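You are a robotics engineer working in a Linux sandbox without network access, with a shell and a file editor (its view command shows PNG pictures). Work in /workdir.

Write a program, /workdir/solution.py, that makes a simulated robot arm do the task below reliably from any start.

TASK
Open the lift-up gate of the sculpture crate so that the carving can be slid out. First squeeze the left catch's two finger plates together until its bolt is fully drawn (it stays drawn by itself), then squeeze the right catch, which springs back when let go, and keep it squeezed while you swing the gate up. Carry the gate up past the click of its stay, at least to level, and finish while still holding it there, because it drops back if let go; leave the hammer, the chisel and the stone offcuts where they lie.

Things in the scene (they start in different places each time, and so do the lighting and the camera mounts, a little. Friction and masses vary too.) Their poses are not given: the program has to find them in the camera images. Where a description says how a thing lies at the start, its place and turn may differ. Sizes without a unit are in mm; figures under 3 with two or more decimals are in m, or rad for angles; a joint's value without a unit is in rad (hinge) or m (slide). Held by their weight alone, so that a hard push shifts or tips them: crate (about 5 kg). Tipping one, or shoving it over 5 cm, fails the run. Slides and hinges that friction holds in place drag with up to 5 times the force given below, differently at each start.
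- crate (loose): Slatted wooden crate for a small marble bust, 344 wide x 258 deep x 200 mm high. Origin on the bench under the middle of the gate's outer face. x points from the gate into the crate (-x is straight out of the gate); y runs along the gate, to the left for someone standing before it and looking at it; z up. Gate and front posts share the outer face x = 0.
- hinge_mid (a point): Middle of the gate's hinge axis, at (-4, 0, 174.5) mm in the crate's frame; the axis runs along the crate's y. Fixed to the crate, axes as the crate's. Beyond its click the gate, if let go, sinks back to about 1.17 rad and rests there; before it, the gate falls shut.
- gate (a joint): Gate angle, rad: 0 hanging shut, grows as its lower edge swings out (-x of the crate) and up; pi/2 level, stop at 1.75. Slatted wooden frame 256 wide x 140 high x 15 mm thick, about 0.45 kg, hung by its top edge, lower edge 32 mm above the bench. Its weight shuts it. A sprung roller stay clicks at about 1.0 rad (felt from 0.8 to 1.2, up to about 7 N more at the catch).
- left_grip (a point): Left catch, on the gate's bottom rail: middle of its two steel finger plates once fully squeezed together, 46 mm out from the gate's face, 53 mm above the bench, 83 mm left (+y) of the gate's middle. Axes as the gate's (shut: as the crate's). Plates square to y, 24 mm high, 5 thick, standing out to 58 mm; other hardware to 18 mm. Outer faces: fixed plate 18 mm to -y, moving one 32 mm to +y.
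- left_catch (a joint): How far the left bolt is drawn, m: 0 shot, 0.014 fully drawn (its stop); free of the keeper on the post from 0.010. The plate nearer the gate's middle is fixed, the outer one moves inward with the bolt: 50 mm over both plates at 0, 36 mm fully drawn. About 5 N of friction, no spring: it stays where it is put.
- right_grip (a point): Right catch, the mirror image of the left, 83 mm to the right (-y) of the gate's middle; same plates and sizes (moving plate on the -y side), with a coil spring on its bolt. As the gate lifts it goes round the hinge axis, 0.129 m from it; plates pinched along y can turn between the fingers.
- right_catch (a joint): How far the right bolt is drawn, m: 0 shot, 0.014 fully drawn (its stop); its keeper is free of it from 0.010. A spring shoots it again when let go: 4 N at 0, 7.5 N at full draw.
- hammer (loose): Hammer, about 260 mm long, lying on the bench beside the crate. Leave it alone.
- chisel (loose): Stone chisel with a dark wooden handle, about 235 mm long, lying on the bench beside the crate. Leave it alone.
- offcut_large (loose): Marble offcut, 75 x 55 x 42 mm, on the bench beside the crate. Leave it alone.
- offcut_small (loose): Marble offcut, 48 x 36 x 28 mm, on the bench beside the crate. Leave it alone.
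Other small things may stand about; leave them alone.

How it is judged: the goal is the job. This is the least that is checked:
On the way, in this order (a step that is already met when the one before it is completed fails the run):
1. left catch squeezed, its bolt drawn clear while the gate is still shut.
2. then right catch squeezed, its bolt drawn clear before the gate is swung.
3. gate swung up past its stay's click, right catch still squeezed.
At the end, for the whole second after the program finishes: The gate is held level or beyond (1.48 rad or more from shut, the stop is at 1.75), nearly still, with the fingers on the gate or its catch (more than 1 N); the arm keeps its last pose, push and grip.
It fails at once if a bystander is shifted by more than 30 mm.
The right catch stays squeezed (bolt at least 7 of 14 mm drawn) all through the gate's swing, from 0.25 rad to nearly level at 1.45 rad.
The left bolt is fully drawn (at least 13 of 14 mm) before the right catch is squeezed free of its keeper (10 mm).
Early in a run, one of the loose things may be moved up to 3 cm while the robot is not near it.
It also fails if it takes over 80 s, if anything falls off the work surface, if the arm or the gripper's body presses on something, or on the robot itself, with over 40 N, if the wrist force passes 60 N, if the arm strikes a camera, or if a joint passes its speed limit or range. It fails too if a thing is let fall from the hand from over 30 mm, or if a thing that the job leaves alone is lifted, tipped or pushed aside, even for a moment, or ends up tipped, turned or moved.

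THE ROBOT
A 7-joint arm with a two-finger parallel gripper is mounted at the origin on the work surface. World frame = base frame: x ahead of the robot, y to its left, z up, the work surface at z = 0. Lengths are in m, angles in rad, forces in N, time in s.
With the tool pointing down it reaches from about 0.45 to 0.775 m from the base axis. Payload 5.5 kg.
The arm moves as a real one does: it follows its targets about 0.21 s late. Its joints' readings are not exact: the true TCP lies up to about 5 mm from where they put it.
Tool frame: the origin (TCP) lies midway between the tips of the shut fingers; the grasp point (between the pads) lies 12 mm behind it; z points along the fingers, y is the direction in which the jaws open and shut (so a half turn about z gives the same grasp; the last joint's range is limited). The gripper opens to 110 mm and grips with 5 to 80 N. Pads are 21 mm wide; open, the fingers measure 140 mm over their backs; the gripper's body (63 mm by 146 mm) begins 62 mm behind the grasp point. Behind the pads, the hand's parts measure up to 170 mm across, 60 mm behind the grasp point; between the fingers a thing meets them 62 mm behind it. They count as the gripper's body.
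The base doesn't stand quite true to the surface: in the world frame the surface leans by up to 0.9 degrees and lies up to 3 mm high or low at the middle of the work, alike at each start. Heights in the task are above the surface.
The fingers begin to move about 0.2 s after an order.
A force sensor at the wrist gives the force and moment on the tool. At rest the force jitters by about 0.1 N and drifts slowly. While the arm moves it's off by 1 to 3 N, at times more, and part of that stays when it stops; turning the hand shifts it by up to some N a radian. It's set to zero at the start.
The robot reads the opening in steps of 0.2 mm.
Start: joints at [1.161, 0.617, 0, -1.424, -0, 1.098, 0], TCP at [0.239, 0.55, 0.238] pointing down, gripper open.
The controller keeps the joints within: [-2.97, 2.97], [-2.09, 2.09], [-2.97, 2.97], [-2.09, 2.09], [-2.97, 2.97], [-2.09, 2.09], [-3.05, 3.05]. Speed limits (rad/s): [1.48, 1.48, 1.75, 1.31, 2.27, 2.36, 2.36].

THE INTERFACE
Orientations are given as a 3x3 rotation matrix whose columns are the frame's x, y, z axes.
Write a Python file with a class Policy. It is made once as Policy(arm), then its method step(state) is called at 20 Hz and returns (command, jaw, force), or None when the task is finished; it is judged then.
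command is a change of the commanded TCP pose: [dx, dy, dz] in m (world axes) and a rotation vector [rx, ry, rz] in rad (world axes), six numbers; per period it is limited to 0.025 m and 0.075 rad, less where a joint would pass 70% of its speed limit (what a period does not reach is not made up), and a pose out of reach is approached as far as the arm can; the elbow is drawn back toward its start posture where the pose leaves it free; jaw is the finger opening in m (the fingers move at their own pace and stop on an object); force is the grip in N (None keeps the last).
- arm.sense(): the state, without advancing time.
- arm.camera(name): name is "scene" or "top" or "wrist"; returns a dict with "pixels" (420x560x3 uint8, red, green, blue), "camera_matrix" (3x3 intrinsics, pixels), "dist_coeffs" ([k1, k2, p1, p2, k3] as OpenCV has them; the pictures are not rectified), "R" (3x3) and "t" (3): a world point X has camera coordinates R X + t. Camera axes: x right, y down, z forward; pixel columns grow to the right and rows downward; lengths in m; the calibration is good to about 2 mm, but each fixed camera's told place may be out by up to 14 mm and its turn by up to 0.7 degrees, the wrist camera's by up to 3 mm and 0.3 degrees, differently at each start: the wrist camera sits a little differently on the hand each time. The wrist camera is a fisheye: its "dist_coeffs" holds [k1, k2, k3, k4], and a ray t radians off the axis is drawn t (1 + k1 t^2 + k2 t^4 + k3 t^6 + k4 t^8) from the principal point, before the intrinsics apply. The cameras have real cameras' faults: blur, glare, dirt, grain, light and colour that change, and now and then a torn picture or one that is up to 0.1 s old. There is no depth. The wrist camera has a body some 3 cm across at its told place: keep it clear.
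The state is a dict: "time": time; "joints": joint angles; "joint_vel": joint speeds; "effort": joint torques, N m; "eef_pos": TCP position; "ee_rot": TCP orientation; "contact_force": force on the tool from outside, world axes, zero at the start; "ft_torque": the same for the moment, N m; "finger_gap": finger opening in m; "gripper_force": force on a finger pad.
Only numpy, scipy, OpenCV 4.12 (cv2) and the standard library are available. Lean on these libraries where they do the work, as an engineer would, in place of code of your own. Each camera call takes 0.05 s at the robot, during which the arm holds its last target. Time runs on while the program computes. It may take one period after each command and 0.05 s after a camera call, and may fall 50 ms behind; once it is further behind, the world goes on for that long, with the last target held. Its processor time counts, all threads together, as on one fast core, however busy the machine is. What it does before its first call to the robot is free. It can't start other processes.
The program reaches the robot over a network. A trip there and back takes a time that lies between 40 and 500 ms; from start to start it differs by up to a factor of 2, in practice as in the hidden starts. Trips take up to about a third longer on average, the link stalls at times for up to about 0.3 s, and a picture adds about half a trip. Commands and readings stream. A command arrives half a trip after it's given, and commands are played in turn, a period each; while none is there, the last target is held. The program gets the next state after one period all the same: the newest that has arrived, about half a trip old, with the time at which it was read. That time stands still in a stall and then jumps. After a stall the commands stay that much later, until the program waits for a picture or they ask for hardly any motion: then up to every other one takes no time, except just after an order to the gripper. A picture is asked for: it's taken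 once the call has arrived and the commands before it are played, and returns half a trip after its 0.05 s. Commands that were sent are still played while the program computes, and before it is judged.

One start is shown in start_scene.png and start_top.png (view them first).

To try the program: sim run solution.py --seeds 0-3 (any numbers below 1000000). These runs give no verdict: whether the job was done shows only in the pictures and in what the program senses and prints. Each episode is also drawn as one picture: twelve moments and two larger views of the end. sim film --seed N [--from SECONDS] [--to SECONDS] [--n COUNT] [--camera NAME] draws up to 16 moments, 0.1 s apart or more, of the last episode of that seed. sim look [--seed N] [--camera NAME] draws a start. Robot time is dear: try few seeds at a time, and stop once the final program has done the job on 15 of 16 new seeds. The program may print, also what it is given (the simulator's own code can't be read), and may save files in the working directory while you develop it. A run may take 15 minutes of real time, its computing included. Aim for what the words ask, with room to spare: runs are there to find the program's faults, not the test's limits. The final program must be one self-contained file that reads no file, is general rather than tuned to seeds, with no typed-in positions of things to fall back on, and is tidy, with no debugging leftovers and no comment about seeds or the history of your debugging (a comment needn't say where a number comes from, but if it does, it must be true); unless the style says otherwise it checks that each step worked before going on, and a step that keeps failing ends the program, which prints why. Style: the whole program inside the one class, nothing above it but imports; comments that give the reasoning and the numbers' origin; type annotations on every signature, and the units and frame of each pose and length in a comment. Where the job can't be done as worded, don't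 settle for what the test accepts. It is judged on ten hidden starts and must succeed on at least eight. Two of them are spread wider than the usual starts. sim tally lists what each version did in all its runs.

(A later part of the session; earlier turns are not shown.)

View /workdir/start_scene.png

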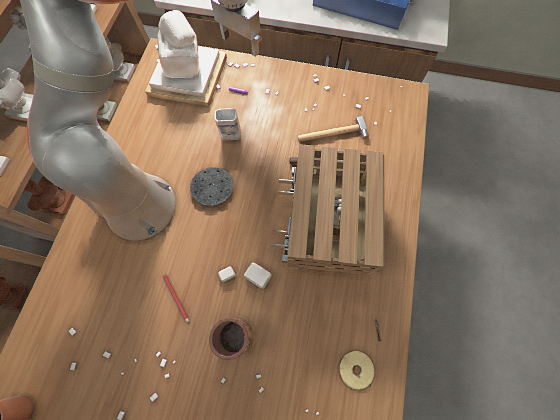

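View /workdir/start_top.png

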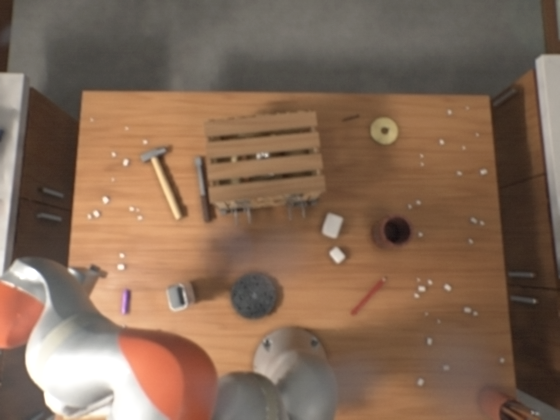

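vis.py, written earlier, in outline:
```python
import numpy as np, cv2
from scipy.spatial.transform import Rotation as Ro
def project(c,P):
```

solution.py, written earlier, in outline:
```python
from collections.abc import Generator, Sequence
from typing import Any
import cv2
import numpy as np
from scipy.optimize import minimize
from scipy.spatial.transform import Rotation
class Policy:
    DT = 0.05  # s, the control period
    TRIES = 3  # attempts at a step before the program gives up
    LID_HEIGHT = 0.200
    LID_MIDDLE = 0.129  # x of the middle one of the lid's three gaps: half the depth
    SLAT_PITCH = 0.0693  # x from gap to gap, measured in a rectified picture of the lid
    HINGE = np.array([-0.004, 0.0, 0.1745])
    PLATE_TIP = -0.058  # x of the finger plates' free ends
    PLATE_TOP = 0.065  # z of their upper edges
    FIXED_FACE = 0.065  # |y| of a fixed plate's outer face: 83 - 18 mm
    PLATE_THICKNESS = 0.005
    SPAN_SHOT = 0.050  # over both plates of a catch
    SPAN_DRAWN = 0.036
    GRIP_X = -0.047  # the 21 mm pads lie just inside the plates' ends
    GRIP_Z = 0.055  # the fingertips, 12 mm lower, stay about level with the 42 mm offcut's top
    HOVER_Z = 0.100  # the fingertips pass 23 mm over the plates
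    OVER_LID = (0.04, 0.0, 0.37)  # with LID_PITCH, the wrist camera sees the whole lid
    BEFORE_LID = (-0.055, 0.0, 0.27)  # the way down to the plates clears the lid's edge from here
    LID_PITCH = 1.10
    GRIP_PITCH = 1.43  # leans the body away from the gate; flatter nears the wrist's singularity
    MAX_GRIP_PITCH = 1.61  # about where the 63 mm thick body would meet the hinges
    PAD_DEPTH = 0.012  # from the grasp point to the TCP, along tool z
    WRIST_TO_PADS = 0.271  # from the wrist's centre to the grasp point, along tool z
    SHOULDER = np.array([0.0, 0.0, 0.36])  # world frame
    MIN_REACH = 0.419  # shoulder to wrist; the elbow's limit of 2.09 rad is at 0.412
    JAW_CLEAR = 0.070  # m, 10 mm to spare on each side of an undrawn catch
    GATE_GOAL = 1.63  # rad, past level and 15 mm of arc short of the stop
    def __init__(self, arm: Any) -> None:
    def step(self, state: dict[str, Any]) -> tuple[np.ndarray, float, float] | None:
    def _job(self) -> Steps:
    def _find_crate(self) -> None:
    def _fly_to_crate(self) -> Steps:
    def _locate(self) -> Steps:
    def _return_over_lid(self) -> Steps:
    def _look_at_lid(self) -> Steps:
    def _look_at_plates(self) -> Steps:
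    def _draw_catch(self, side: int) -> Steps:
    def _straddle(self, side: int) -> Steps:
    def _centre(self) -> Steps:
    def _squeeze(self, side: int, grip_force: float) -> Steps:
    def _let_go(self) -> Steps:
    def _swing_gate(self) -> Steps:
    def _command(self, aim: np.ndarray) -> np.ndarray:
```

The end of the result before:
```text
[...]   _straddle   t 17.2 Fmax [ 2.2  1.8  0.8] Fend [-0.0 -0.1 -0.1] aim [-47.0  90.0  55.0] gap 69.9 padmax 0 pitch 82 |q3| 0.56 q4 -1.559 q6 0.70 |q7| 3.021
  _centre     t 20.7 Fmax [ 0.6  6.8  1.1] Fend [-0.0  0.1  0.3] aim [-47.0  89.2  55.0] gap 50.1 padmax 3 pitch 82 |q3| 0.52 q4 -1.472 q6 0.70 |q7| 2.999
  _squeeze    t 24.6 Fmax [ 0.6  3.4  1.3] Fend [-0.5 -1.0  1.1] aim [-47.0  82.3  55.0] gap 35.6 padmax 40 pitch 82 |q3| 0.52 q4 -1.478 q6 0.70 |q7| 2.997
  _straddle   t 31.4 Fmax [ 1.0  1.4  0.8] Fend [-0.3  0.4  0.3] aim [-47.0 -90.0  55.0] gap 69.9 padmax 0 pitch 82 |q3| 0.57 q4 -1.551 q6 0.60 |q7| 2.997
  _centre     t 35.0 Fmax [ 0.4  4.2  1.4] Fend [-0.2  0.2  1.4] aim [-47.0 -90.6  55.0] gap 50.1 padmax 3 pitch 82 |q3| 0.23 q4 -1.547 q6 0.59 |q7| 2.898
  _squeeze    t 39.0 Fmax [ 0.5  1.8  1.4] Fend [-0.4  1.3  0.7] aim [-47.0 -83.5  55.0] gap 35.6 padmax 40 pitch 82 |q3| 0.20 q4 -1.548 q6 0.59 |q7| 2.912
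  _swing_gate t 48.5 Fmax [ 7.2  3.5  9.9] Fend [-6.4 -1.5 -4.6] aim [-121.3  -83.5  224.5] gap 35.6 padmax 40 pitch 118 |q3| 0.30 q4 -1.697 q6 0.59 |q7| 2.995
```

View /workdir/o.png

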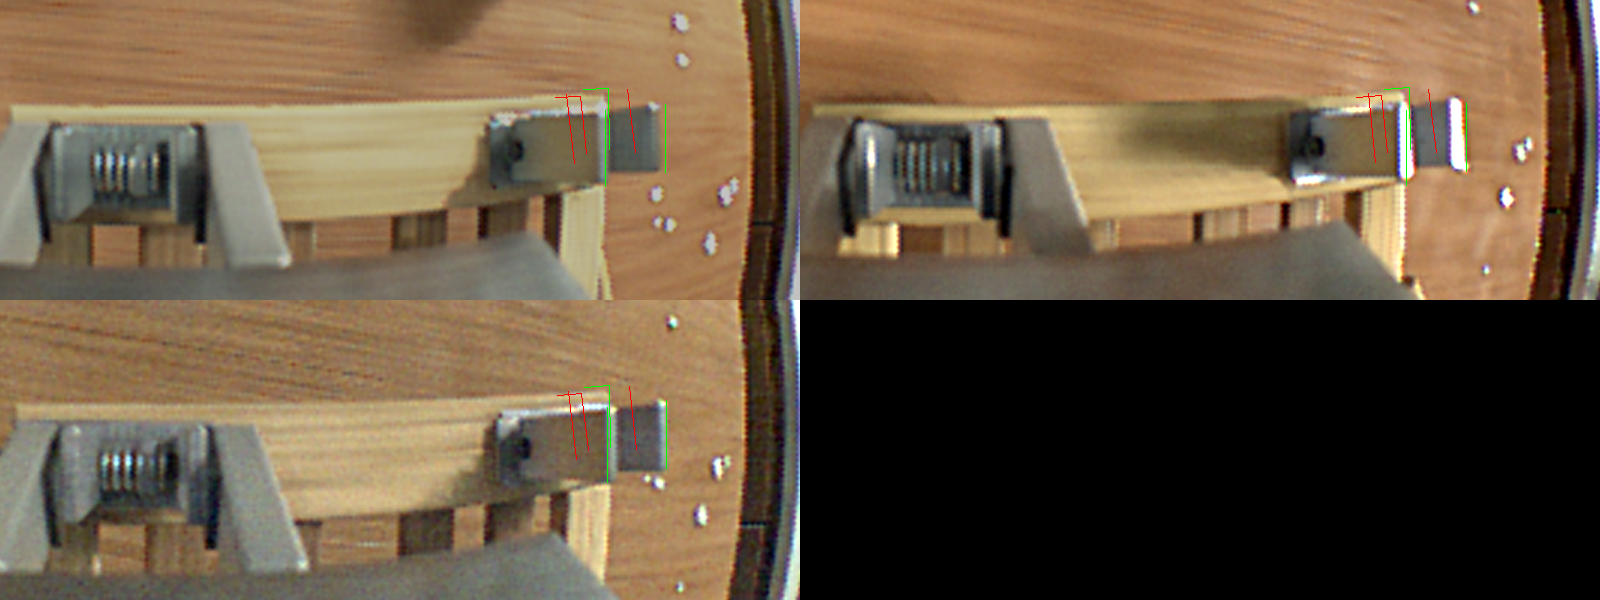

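```bash
cd /workdir; cat > t5.py <<'E'
import pickle,cv2,numpy as np
from solution import Policy
from vis import project
P=Policy(None); ref=pickle.load(open('data/start1.pkl','rb'))['top']; T=[];Y_=[]
for l in open('looks2.txt'):
    s,f=l.split(); im=cv2.imread(f); v={**ref,'pixels':im[...,::-1].copy()}
    p=P._fit_lid(v,np.array([.65,.1]),.5,np.radians(np.arange(-54,126,2)))
    if p is None: print(s,'none'); continue
    Y_.append(np.degrees(p[3]))
    Y,X=np.meshgrid(np.arange(.24,-.24,-.003),np.arange(.33,-.12,-.003))
    t=cv2.remap(im,project(v,P._to_world(p,np.dstack([X,Y,0*X+.2]))),None,1); cv2.rectangle(t,(23,24),(137,110),(0,255,0)); T.append(t)
print(np.sort(Y_).round())
cv2.imwrite('o.png',np.vstack([np.hstack(T[i:i+10]) for i in range(0,80,10)]))
E
python3 t5.py
```

View /workdir/o.png

```text
[-10.   0.   0.   0.   0.   0.   2.   2.   4.   4.   4.   4.   4.   4.
   6.   6.   6.   8.  10.  12.  14.  14.  14.  14.  14.  16.  18.  20.
  24.  24.  24.  26.  26.  26.  26.  28.  28.  28.  28.  30.  30.  30.
  30.  30.  30.  32.  34.  36.  36.  38.  38.  38.  38.  40.  40.  40.
  40.  44.  44.  46.  46.  48.  48.  48.  50.  50.  52.  54.  56.  58.
  60.  60.  60.  62.  62.  70.  72.  78.  82.  82.]
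```

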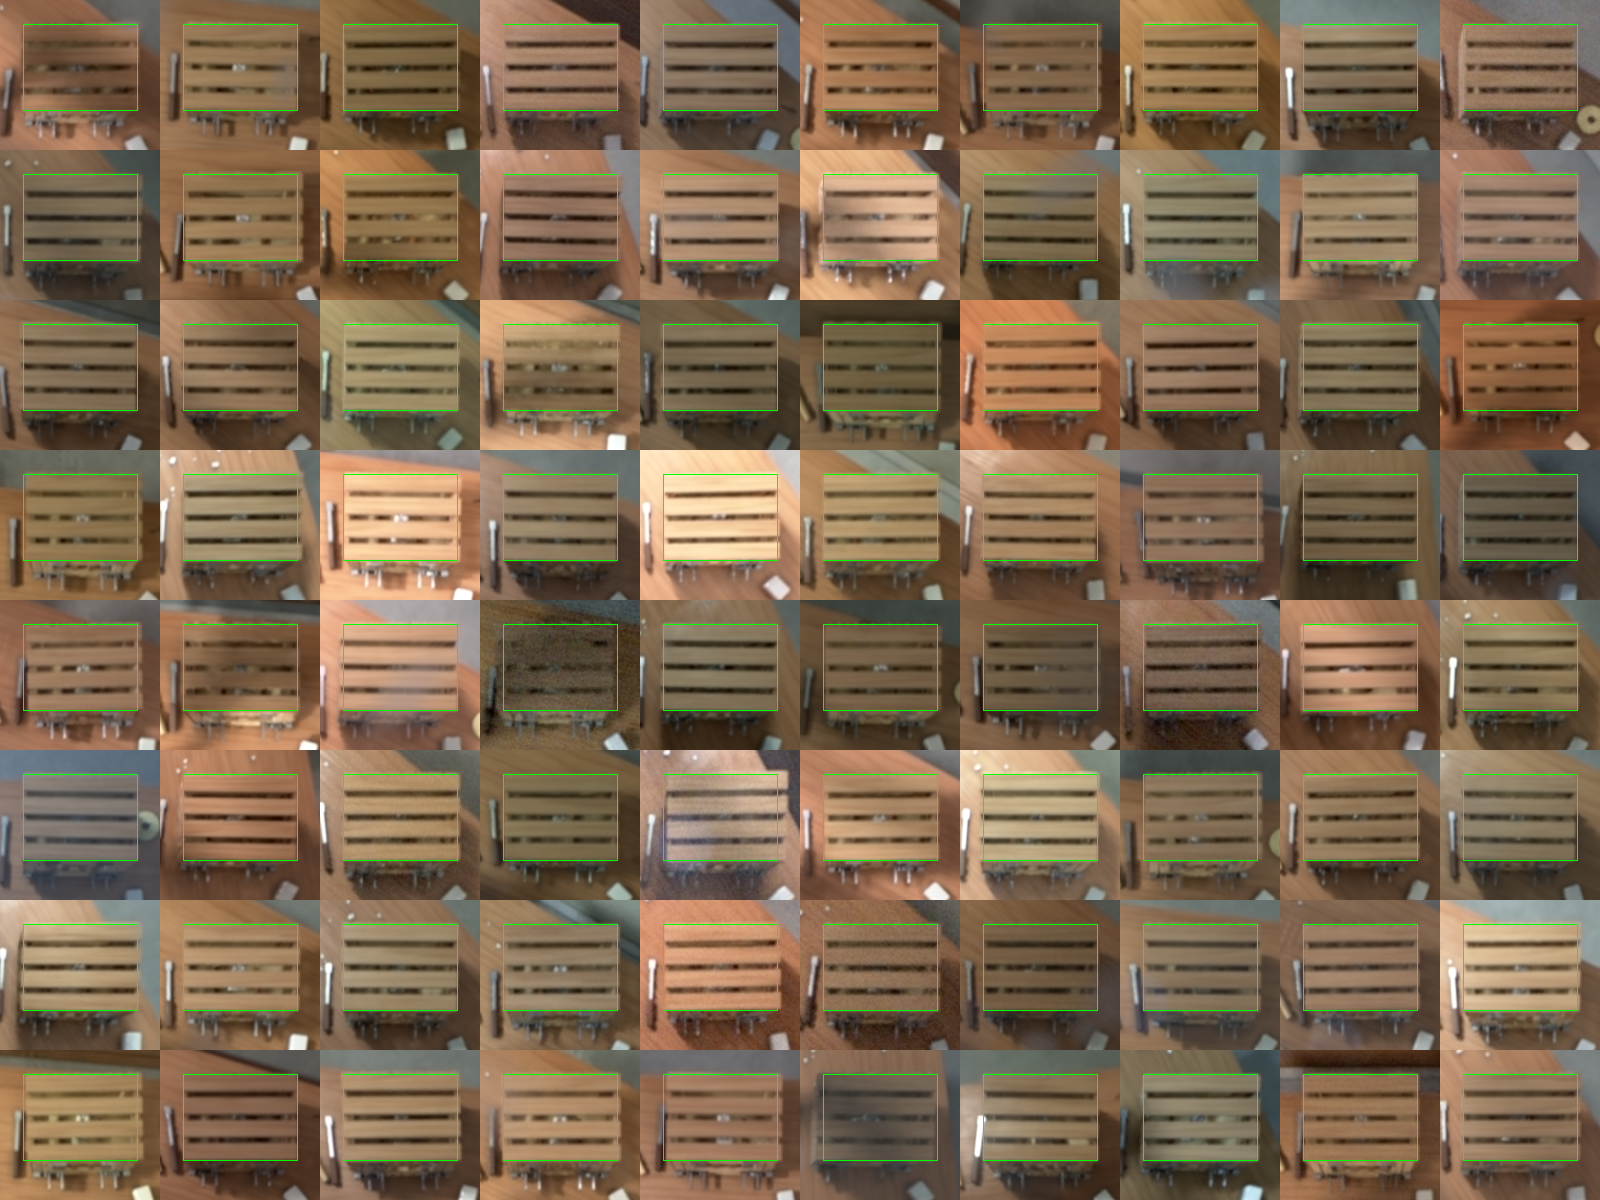

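```bash
cd /workdir; sim run solution.py --seeds 5000-5007 | tee final1.txt
```

```text
seed 5000: ran (51.18 s, 0.3 s of it while the program computed)
  peaks (forces smoothed over 0.04 s; joint_speed as a share of its limit): {'wrist_N': 16.28, 'joint_speed': 0.5}
  printed:
    Done: the gate is held above level by its squeezed right catch.
seed 5001: ran (50.41 s, 0.43 s of it while the program computed)
  peaks (forces smoothed over 0.04 s; joint_speed as a share of its limit): {'wrist_N': 16.32, 'joint_speed': 0.3}
  printed:
    Done: the gate is held above level by its squeezed right catch.
seed 5002: ran (51.09 s, 0.16 s of it while the program computed)
  peaks (forces smoothed over 0.04 s; joint_speed as a share of its limit): {'wrist_N': 13.59, 'joint_speed': 0.37}
  printed:
    Done: the gate is held above level by its squeezed right catch.
seed 5003: ran (50.78 s, 0.13 s of it while the program computed)
  peaks (forces smoothed over 0.04 s; joint_speed as a share of its limit): {'wrist_N': 15.14, 'joint_speed': 0.32}
  printed:
    Done: the gate is held above level by its squeezed right catch.
seed 5004: ran (50.63 s, 0.24 s of it while the program computed)
  peaks (forces smoothed over 0.04 s; joint_speed as a share of its limit): {'wrist_N': 14.34, 'joint_speed': 0.24}
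  printed:
    Done: the gate is held above level by its squeezed right catch.
seed 5005: ran (50.72 s, 0.12 s of it while the program computed)
  peaks (forces smoothed over 0.04 s; joint_speed as a share of its limit): {'wrist_N': 12.05, 'joint_speed': 0.26}
  printed:
    Done: the gate is held above level by its squeezed right catch.
seed 5006: ran (51.64 s, 0.21 s of it while the program computed)
  peaks (forces smoothed over 0.04 s; joint_speed as a share of its limit): {'wrist_N': 15.82, 'joint_speed': 0.33}
  printed:
    Done: the gate is held above level by its squeezed right catch.
seed 5007: ran (50.31 s, 0.15 s of it while the program computed)
  peaks (forces smoothed over 0.04 s; joint_speed as a share of its limit): {'wrist_N': 16.12, 'joint_speed': 0.34}
  printed:
    Done: the gate is held above level by its squeezed right catch.
seed 5000 drawn, picture: /workdir/pics/film_26_5000.png
seed 5001 drawn, picture: /workdir/pics/film_26_5001.png
seed 5002 drawn, picture: /workdir/pics/film_26_5002.png
seed 5003 drawn, picture: /workdir/pics/film_26_5003.png
seed 5004 drawn, picture: /workdir/pics/film_26_5004.png
seed 5005 drawn, picture: /workdir/pics/film_26_5005.png
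seed 5006 drawn, picture: /workdir/pics/film_26_5006.png
seed 5007 drawn, picture: /workdir/pics/film_26_5007.png
8 run
```

```bash
cd /workdir; cat > sheet.py <<'E'
import sys,cv2,numpy as np
T=[]
for l in open(sys.argv[1]):
    if 'drawn' in l:
        im=cv2.imread(l.split()[-1]); r=lambda a:cv2.resize(a,(300,300),interpolation=cv2.INTER_CUBIC)
        t=np.hstack([r(im[30:200,100:270]),r(im[480:650,1000:1170]),cv2.resize(im[830:1010,230:470],(400,300))]); cv2.putText(t,l.split()[1],(5,20),0,.7,(0,255,255),2); T.append(t)
cv2.imwrite('o.png',np.vstack([np.hstack(T[i:i+2]) for i in range(0,len(T),2)]))
E
python3 sheet.py final1.txt
```

View /workdir/o.png

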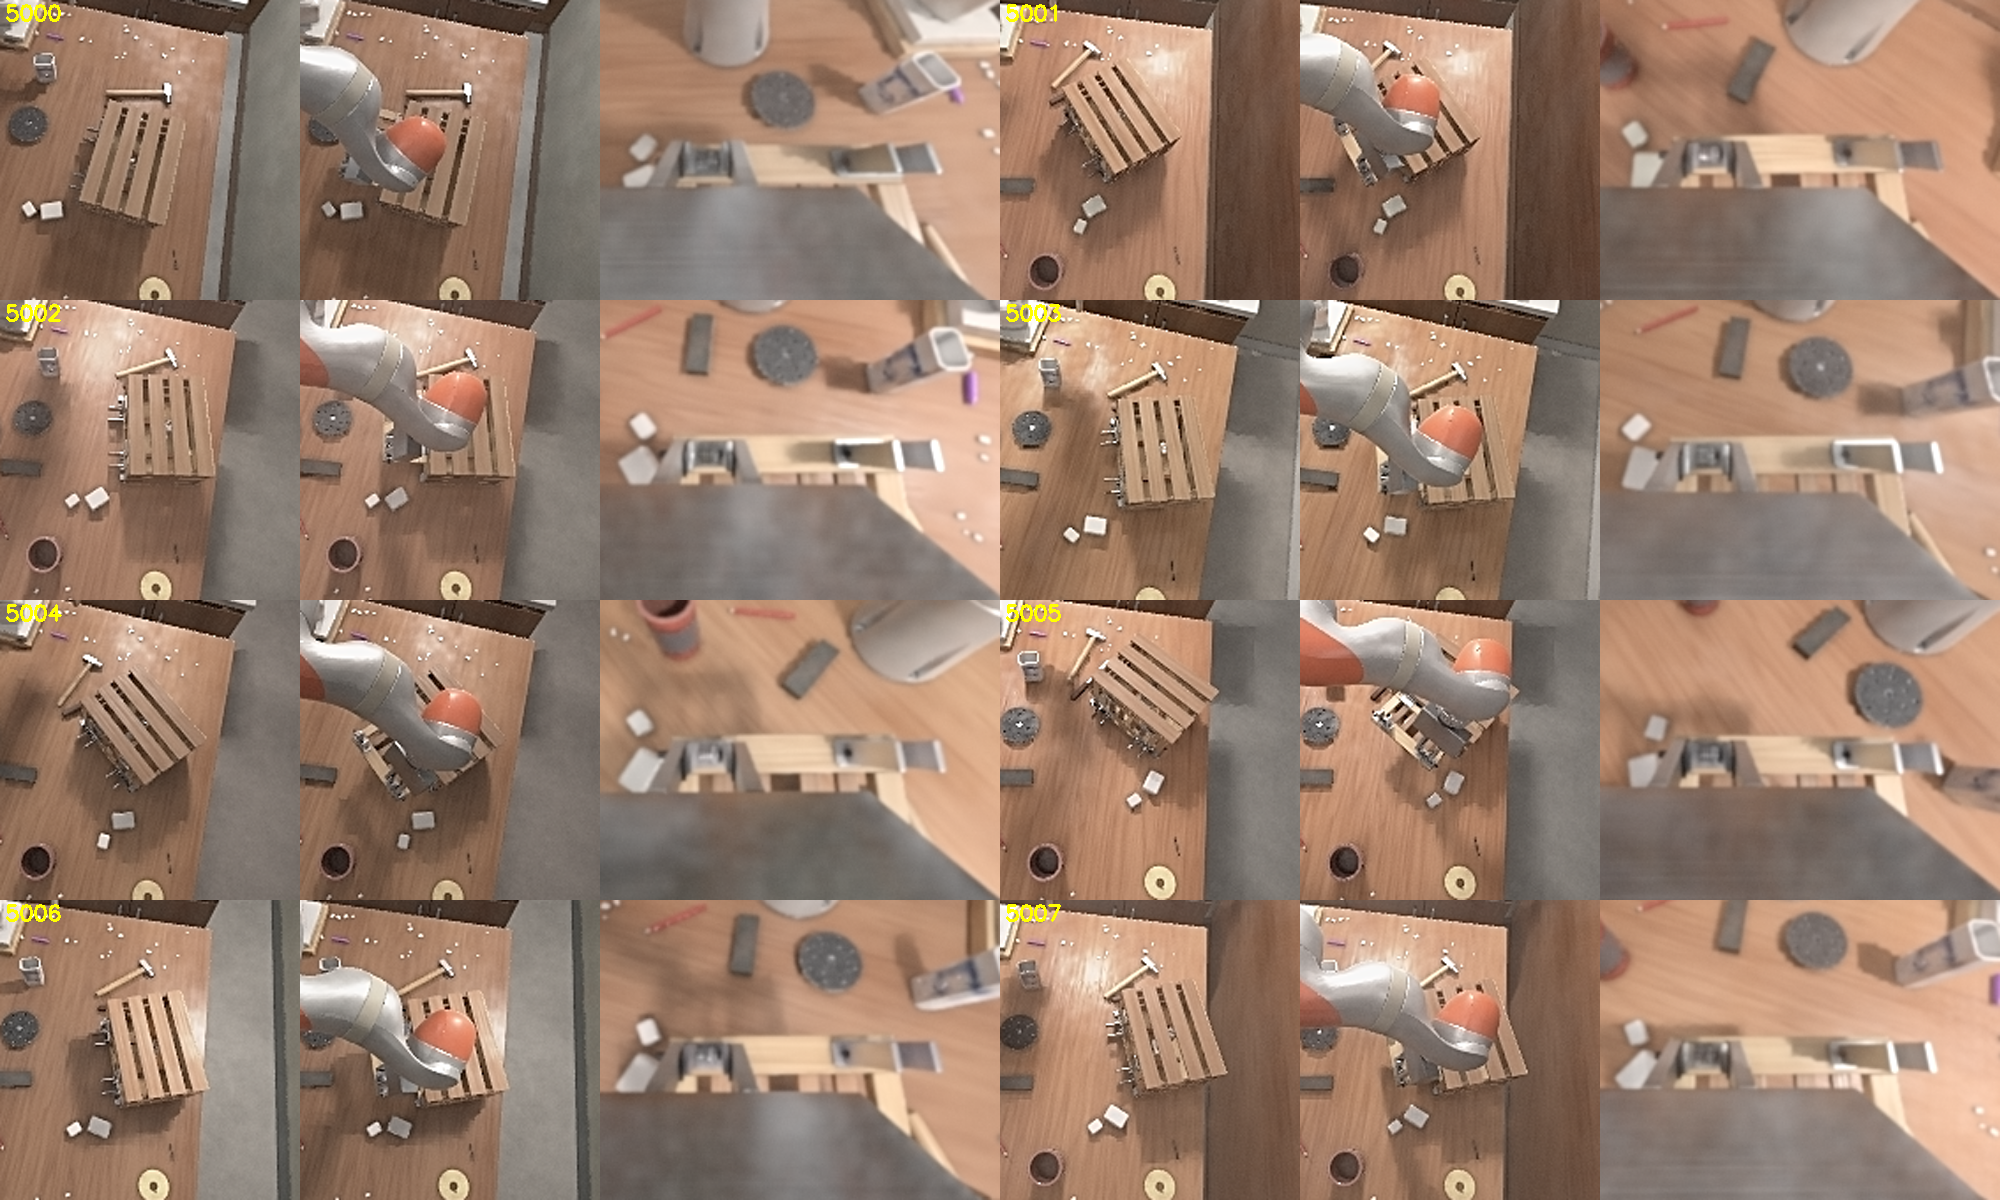

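```bash
cd /workdir; sim run solution.py --seeds 5008-5015 | tee final2.txt | grep -v -e drawn -e printed; python3 sheet.py final2.txt; sim tally
```

View /workdir/o.png

```text
seed 5008: ran (49.88 s, 0.18 s of it while the program computed)
  peaks (forces smoothed over 0.04 s; joint_speed as a share of its limit): {'wrist_N': 10.25, 'joint_speed': 0.28}
    Done: the gate is held above level by its squeezed right catch.
seed 5009: ran (49.34 s, 0.12 s of it while the program computed)
  peaks (forces smoothed over 0.04 s; joint_speed as a share of its limit): {'wrist_N': 16.03, 'joint_speed': 0.28}
    Done: the gate is held above level by its squeezed right catch.
seed 5010: ran (49.98 s, 0.12 s of it while the program computed)
  peaks (forces smoothed over 0.04 s; joint_speed as a share of its limit): {'wrist_N': 16.0, 'joint_speed': 0.34}
    Done: the gate is held above level by its squeezed right catch.
seed 5011: ran (50.5 s, 0.23 s of it while the program computed)
  peaks (forces smoothed over 0.04 s; joint_speed as a share of its limit): {'wrist_N': 14.2, 'joint_speed': 0.31}
    Done: the gate is held above level by its squeezed right catch.
seed 5012: ran (49.9 s, 0.07 s of it while the program computed)
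  peaks (forces smoothed over 0.04 s; joint_speed as a share of its limit): {'wrist_N': 16.29, 'joint_speed': 0.33}
    Done: the gate is held above level by its squeezed right catch.
seed 5013: ran (50.6 s, 0.2 s of it while the program computed)
  peaks (forces smoothed over 0.04 s; joint_speed as a share of its limit): {'wrist_N': 16.0, 'joint_speed': 0.41}
    Done: the gate is held above level by its squeezed right catch.
seed 5014: ran (51.02 s, 0.15 s of it while the program computed)
  peaks (forces smoothed over 0.04 s; joint_speed as a share of its limit): {'wrist_N': 12.3, 'joint_speed': 0.34}
    Done: the gate is held above level by its squeezed right catch.
seed 5015: ran (49.64 s, 0.06 s of it while the program computed)
  peaks (forces smoothed over 0.04 s; joint_speed as a share of its limit): {'wrist_N': 11.03, 'joint_speed': 0.27}
    Done: the gate is held above level by its squeezed right catch.
8 run
version 1, probe0.py: 4 runs, on seeds 0-3; peak wrist force 0 N, highest fall 0 mm, largest shift of a thing to be left alone 0 mm
version 2, probe1.py: 1 runs, on seeds 0; peak wrist force 1 N, highest fall 0 mm, largest shift of a thing to be left alone 0 mm
version 3, probe2.py: 4 runs, on seeds 9,12-13,21; peak wrist force 1 N, highest fall 0 mm, largest shift of a thing to be left alone 0 mm
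version 4, dev.py: 1 runs, on seeds 13; peak wrist force 18 N, highest fall 0 mm, largest shift of a thing to be left alone 0 mm
version 5, dev.py: 3 runs, on seeds 12,21,60; peak wrist force 13 N, highest fall 0 mm, largest shift of a thing to be left alone 0 mm
version 6, devA.py: 1 runs, on seeds 9; peak wrist force 15 N, highest fall 0 mm, largest shift of a thing to be left alone 0 mm
version 7, devB.py: 1 runs, on seeds 4; peak wrist force 15 N, highest fall 0 mm, largest shift of a thing to be left alone 0 mm
version 8, dev.py: 3 runs, on seeds 6,59,63; peak wrist force 12 N, highest fall 0 mm, largest shift of a thing to be left alone 0 mm
version 9, solution.py as it stands: 16 runs, on seeds 5000-5015; peak wrist force 16 N, highest fall 0 mm, largest shift of a thing to be left alone 0 mm
```

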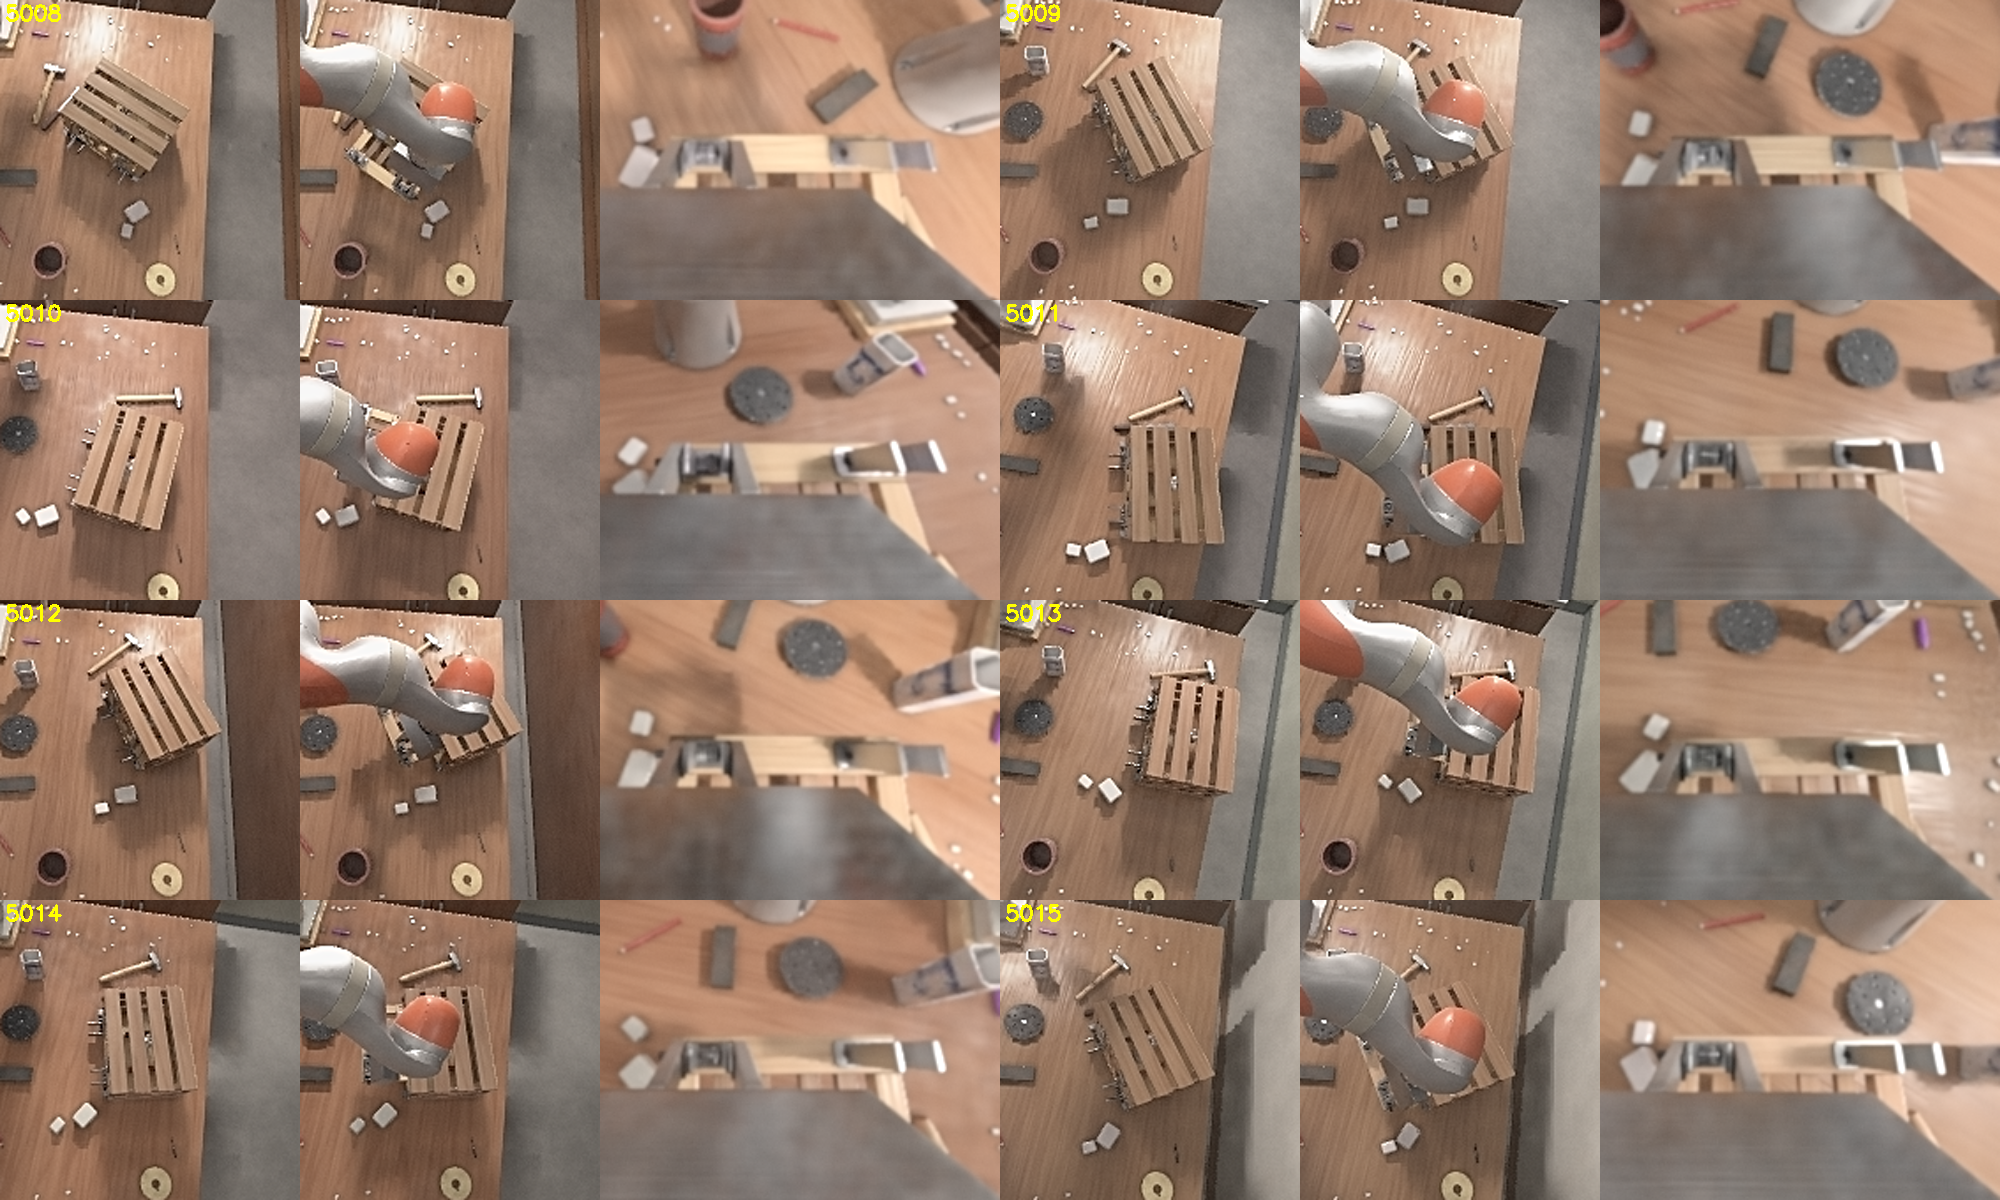

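```bash
cd /workdir; mkdir dev_files; mv data old *.txt m_*.png o.png o2.png $(ls *.py | grep -v '^solution.py$') dev_files/; rm -rf __pycache__; grep -nEi 'dbg|seed|pickle|open\(|lambda' solution.py; ls; sim tally | tail -1
```

```text
dev_files
pics
solution.py
start_scene.png
start_top.png
version 9, solution.py as it stands: 16 runs, on seeds 5000-5015; peak wrist force 16 N, highest fall 0 mm, largest shift of a thing to be left alone 0 mm
```

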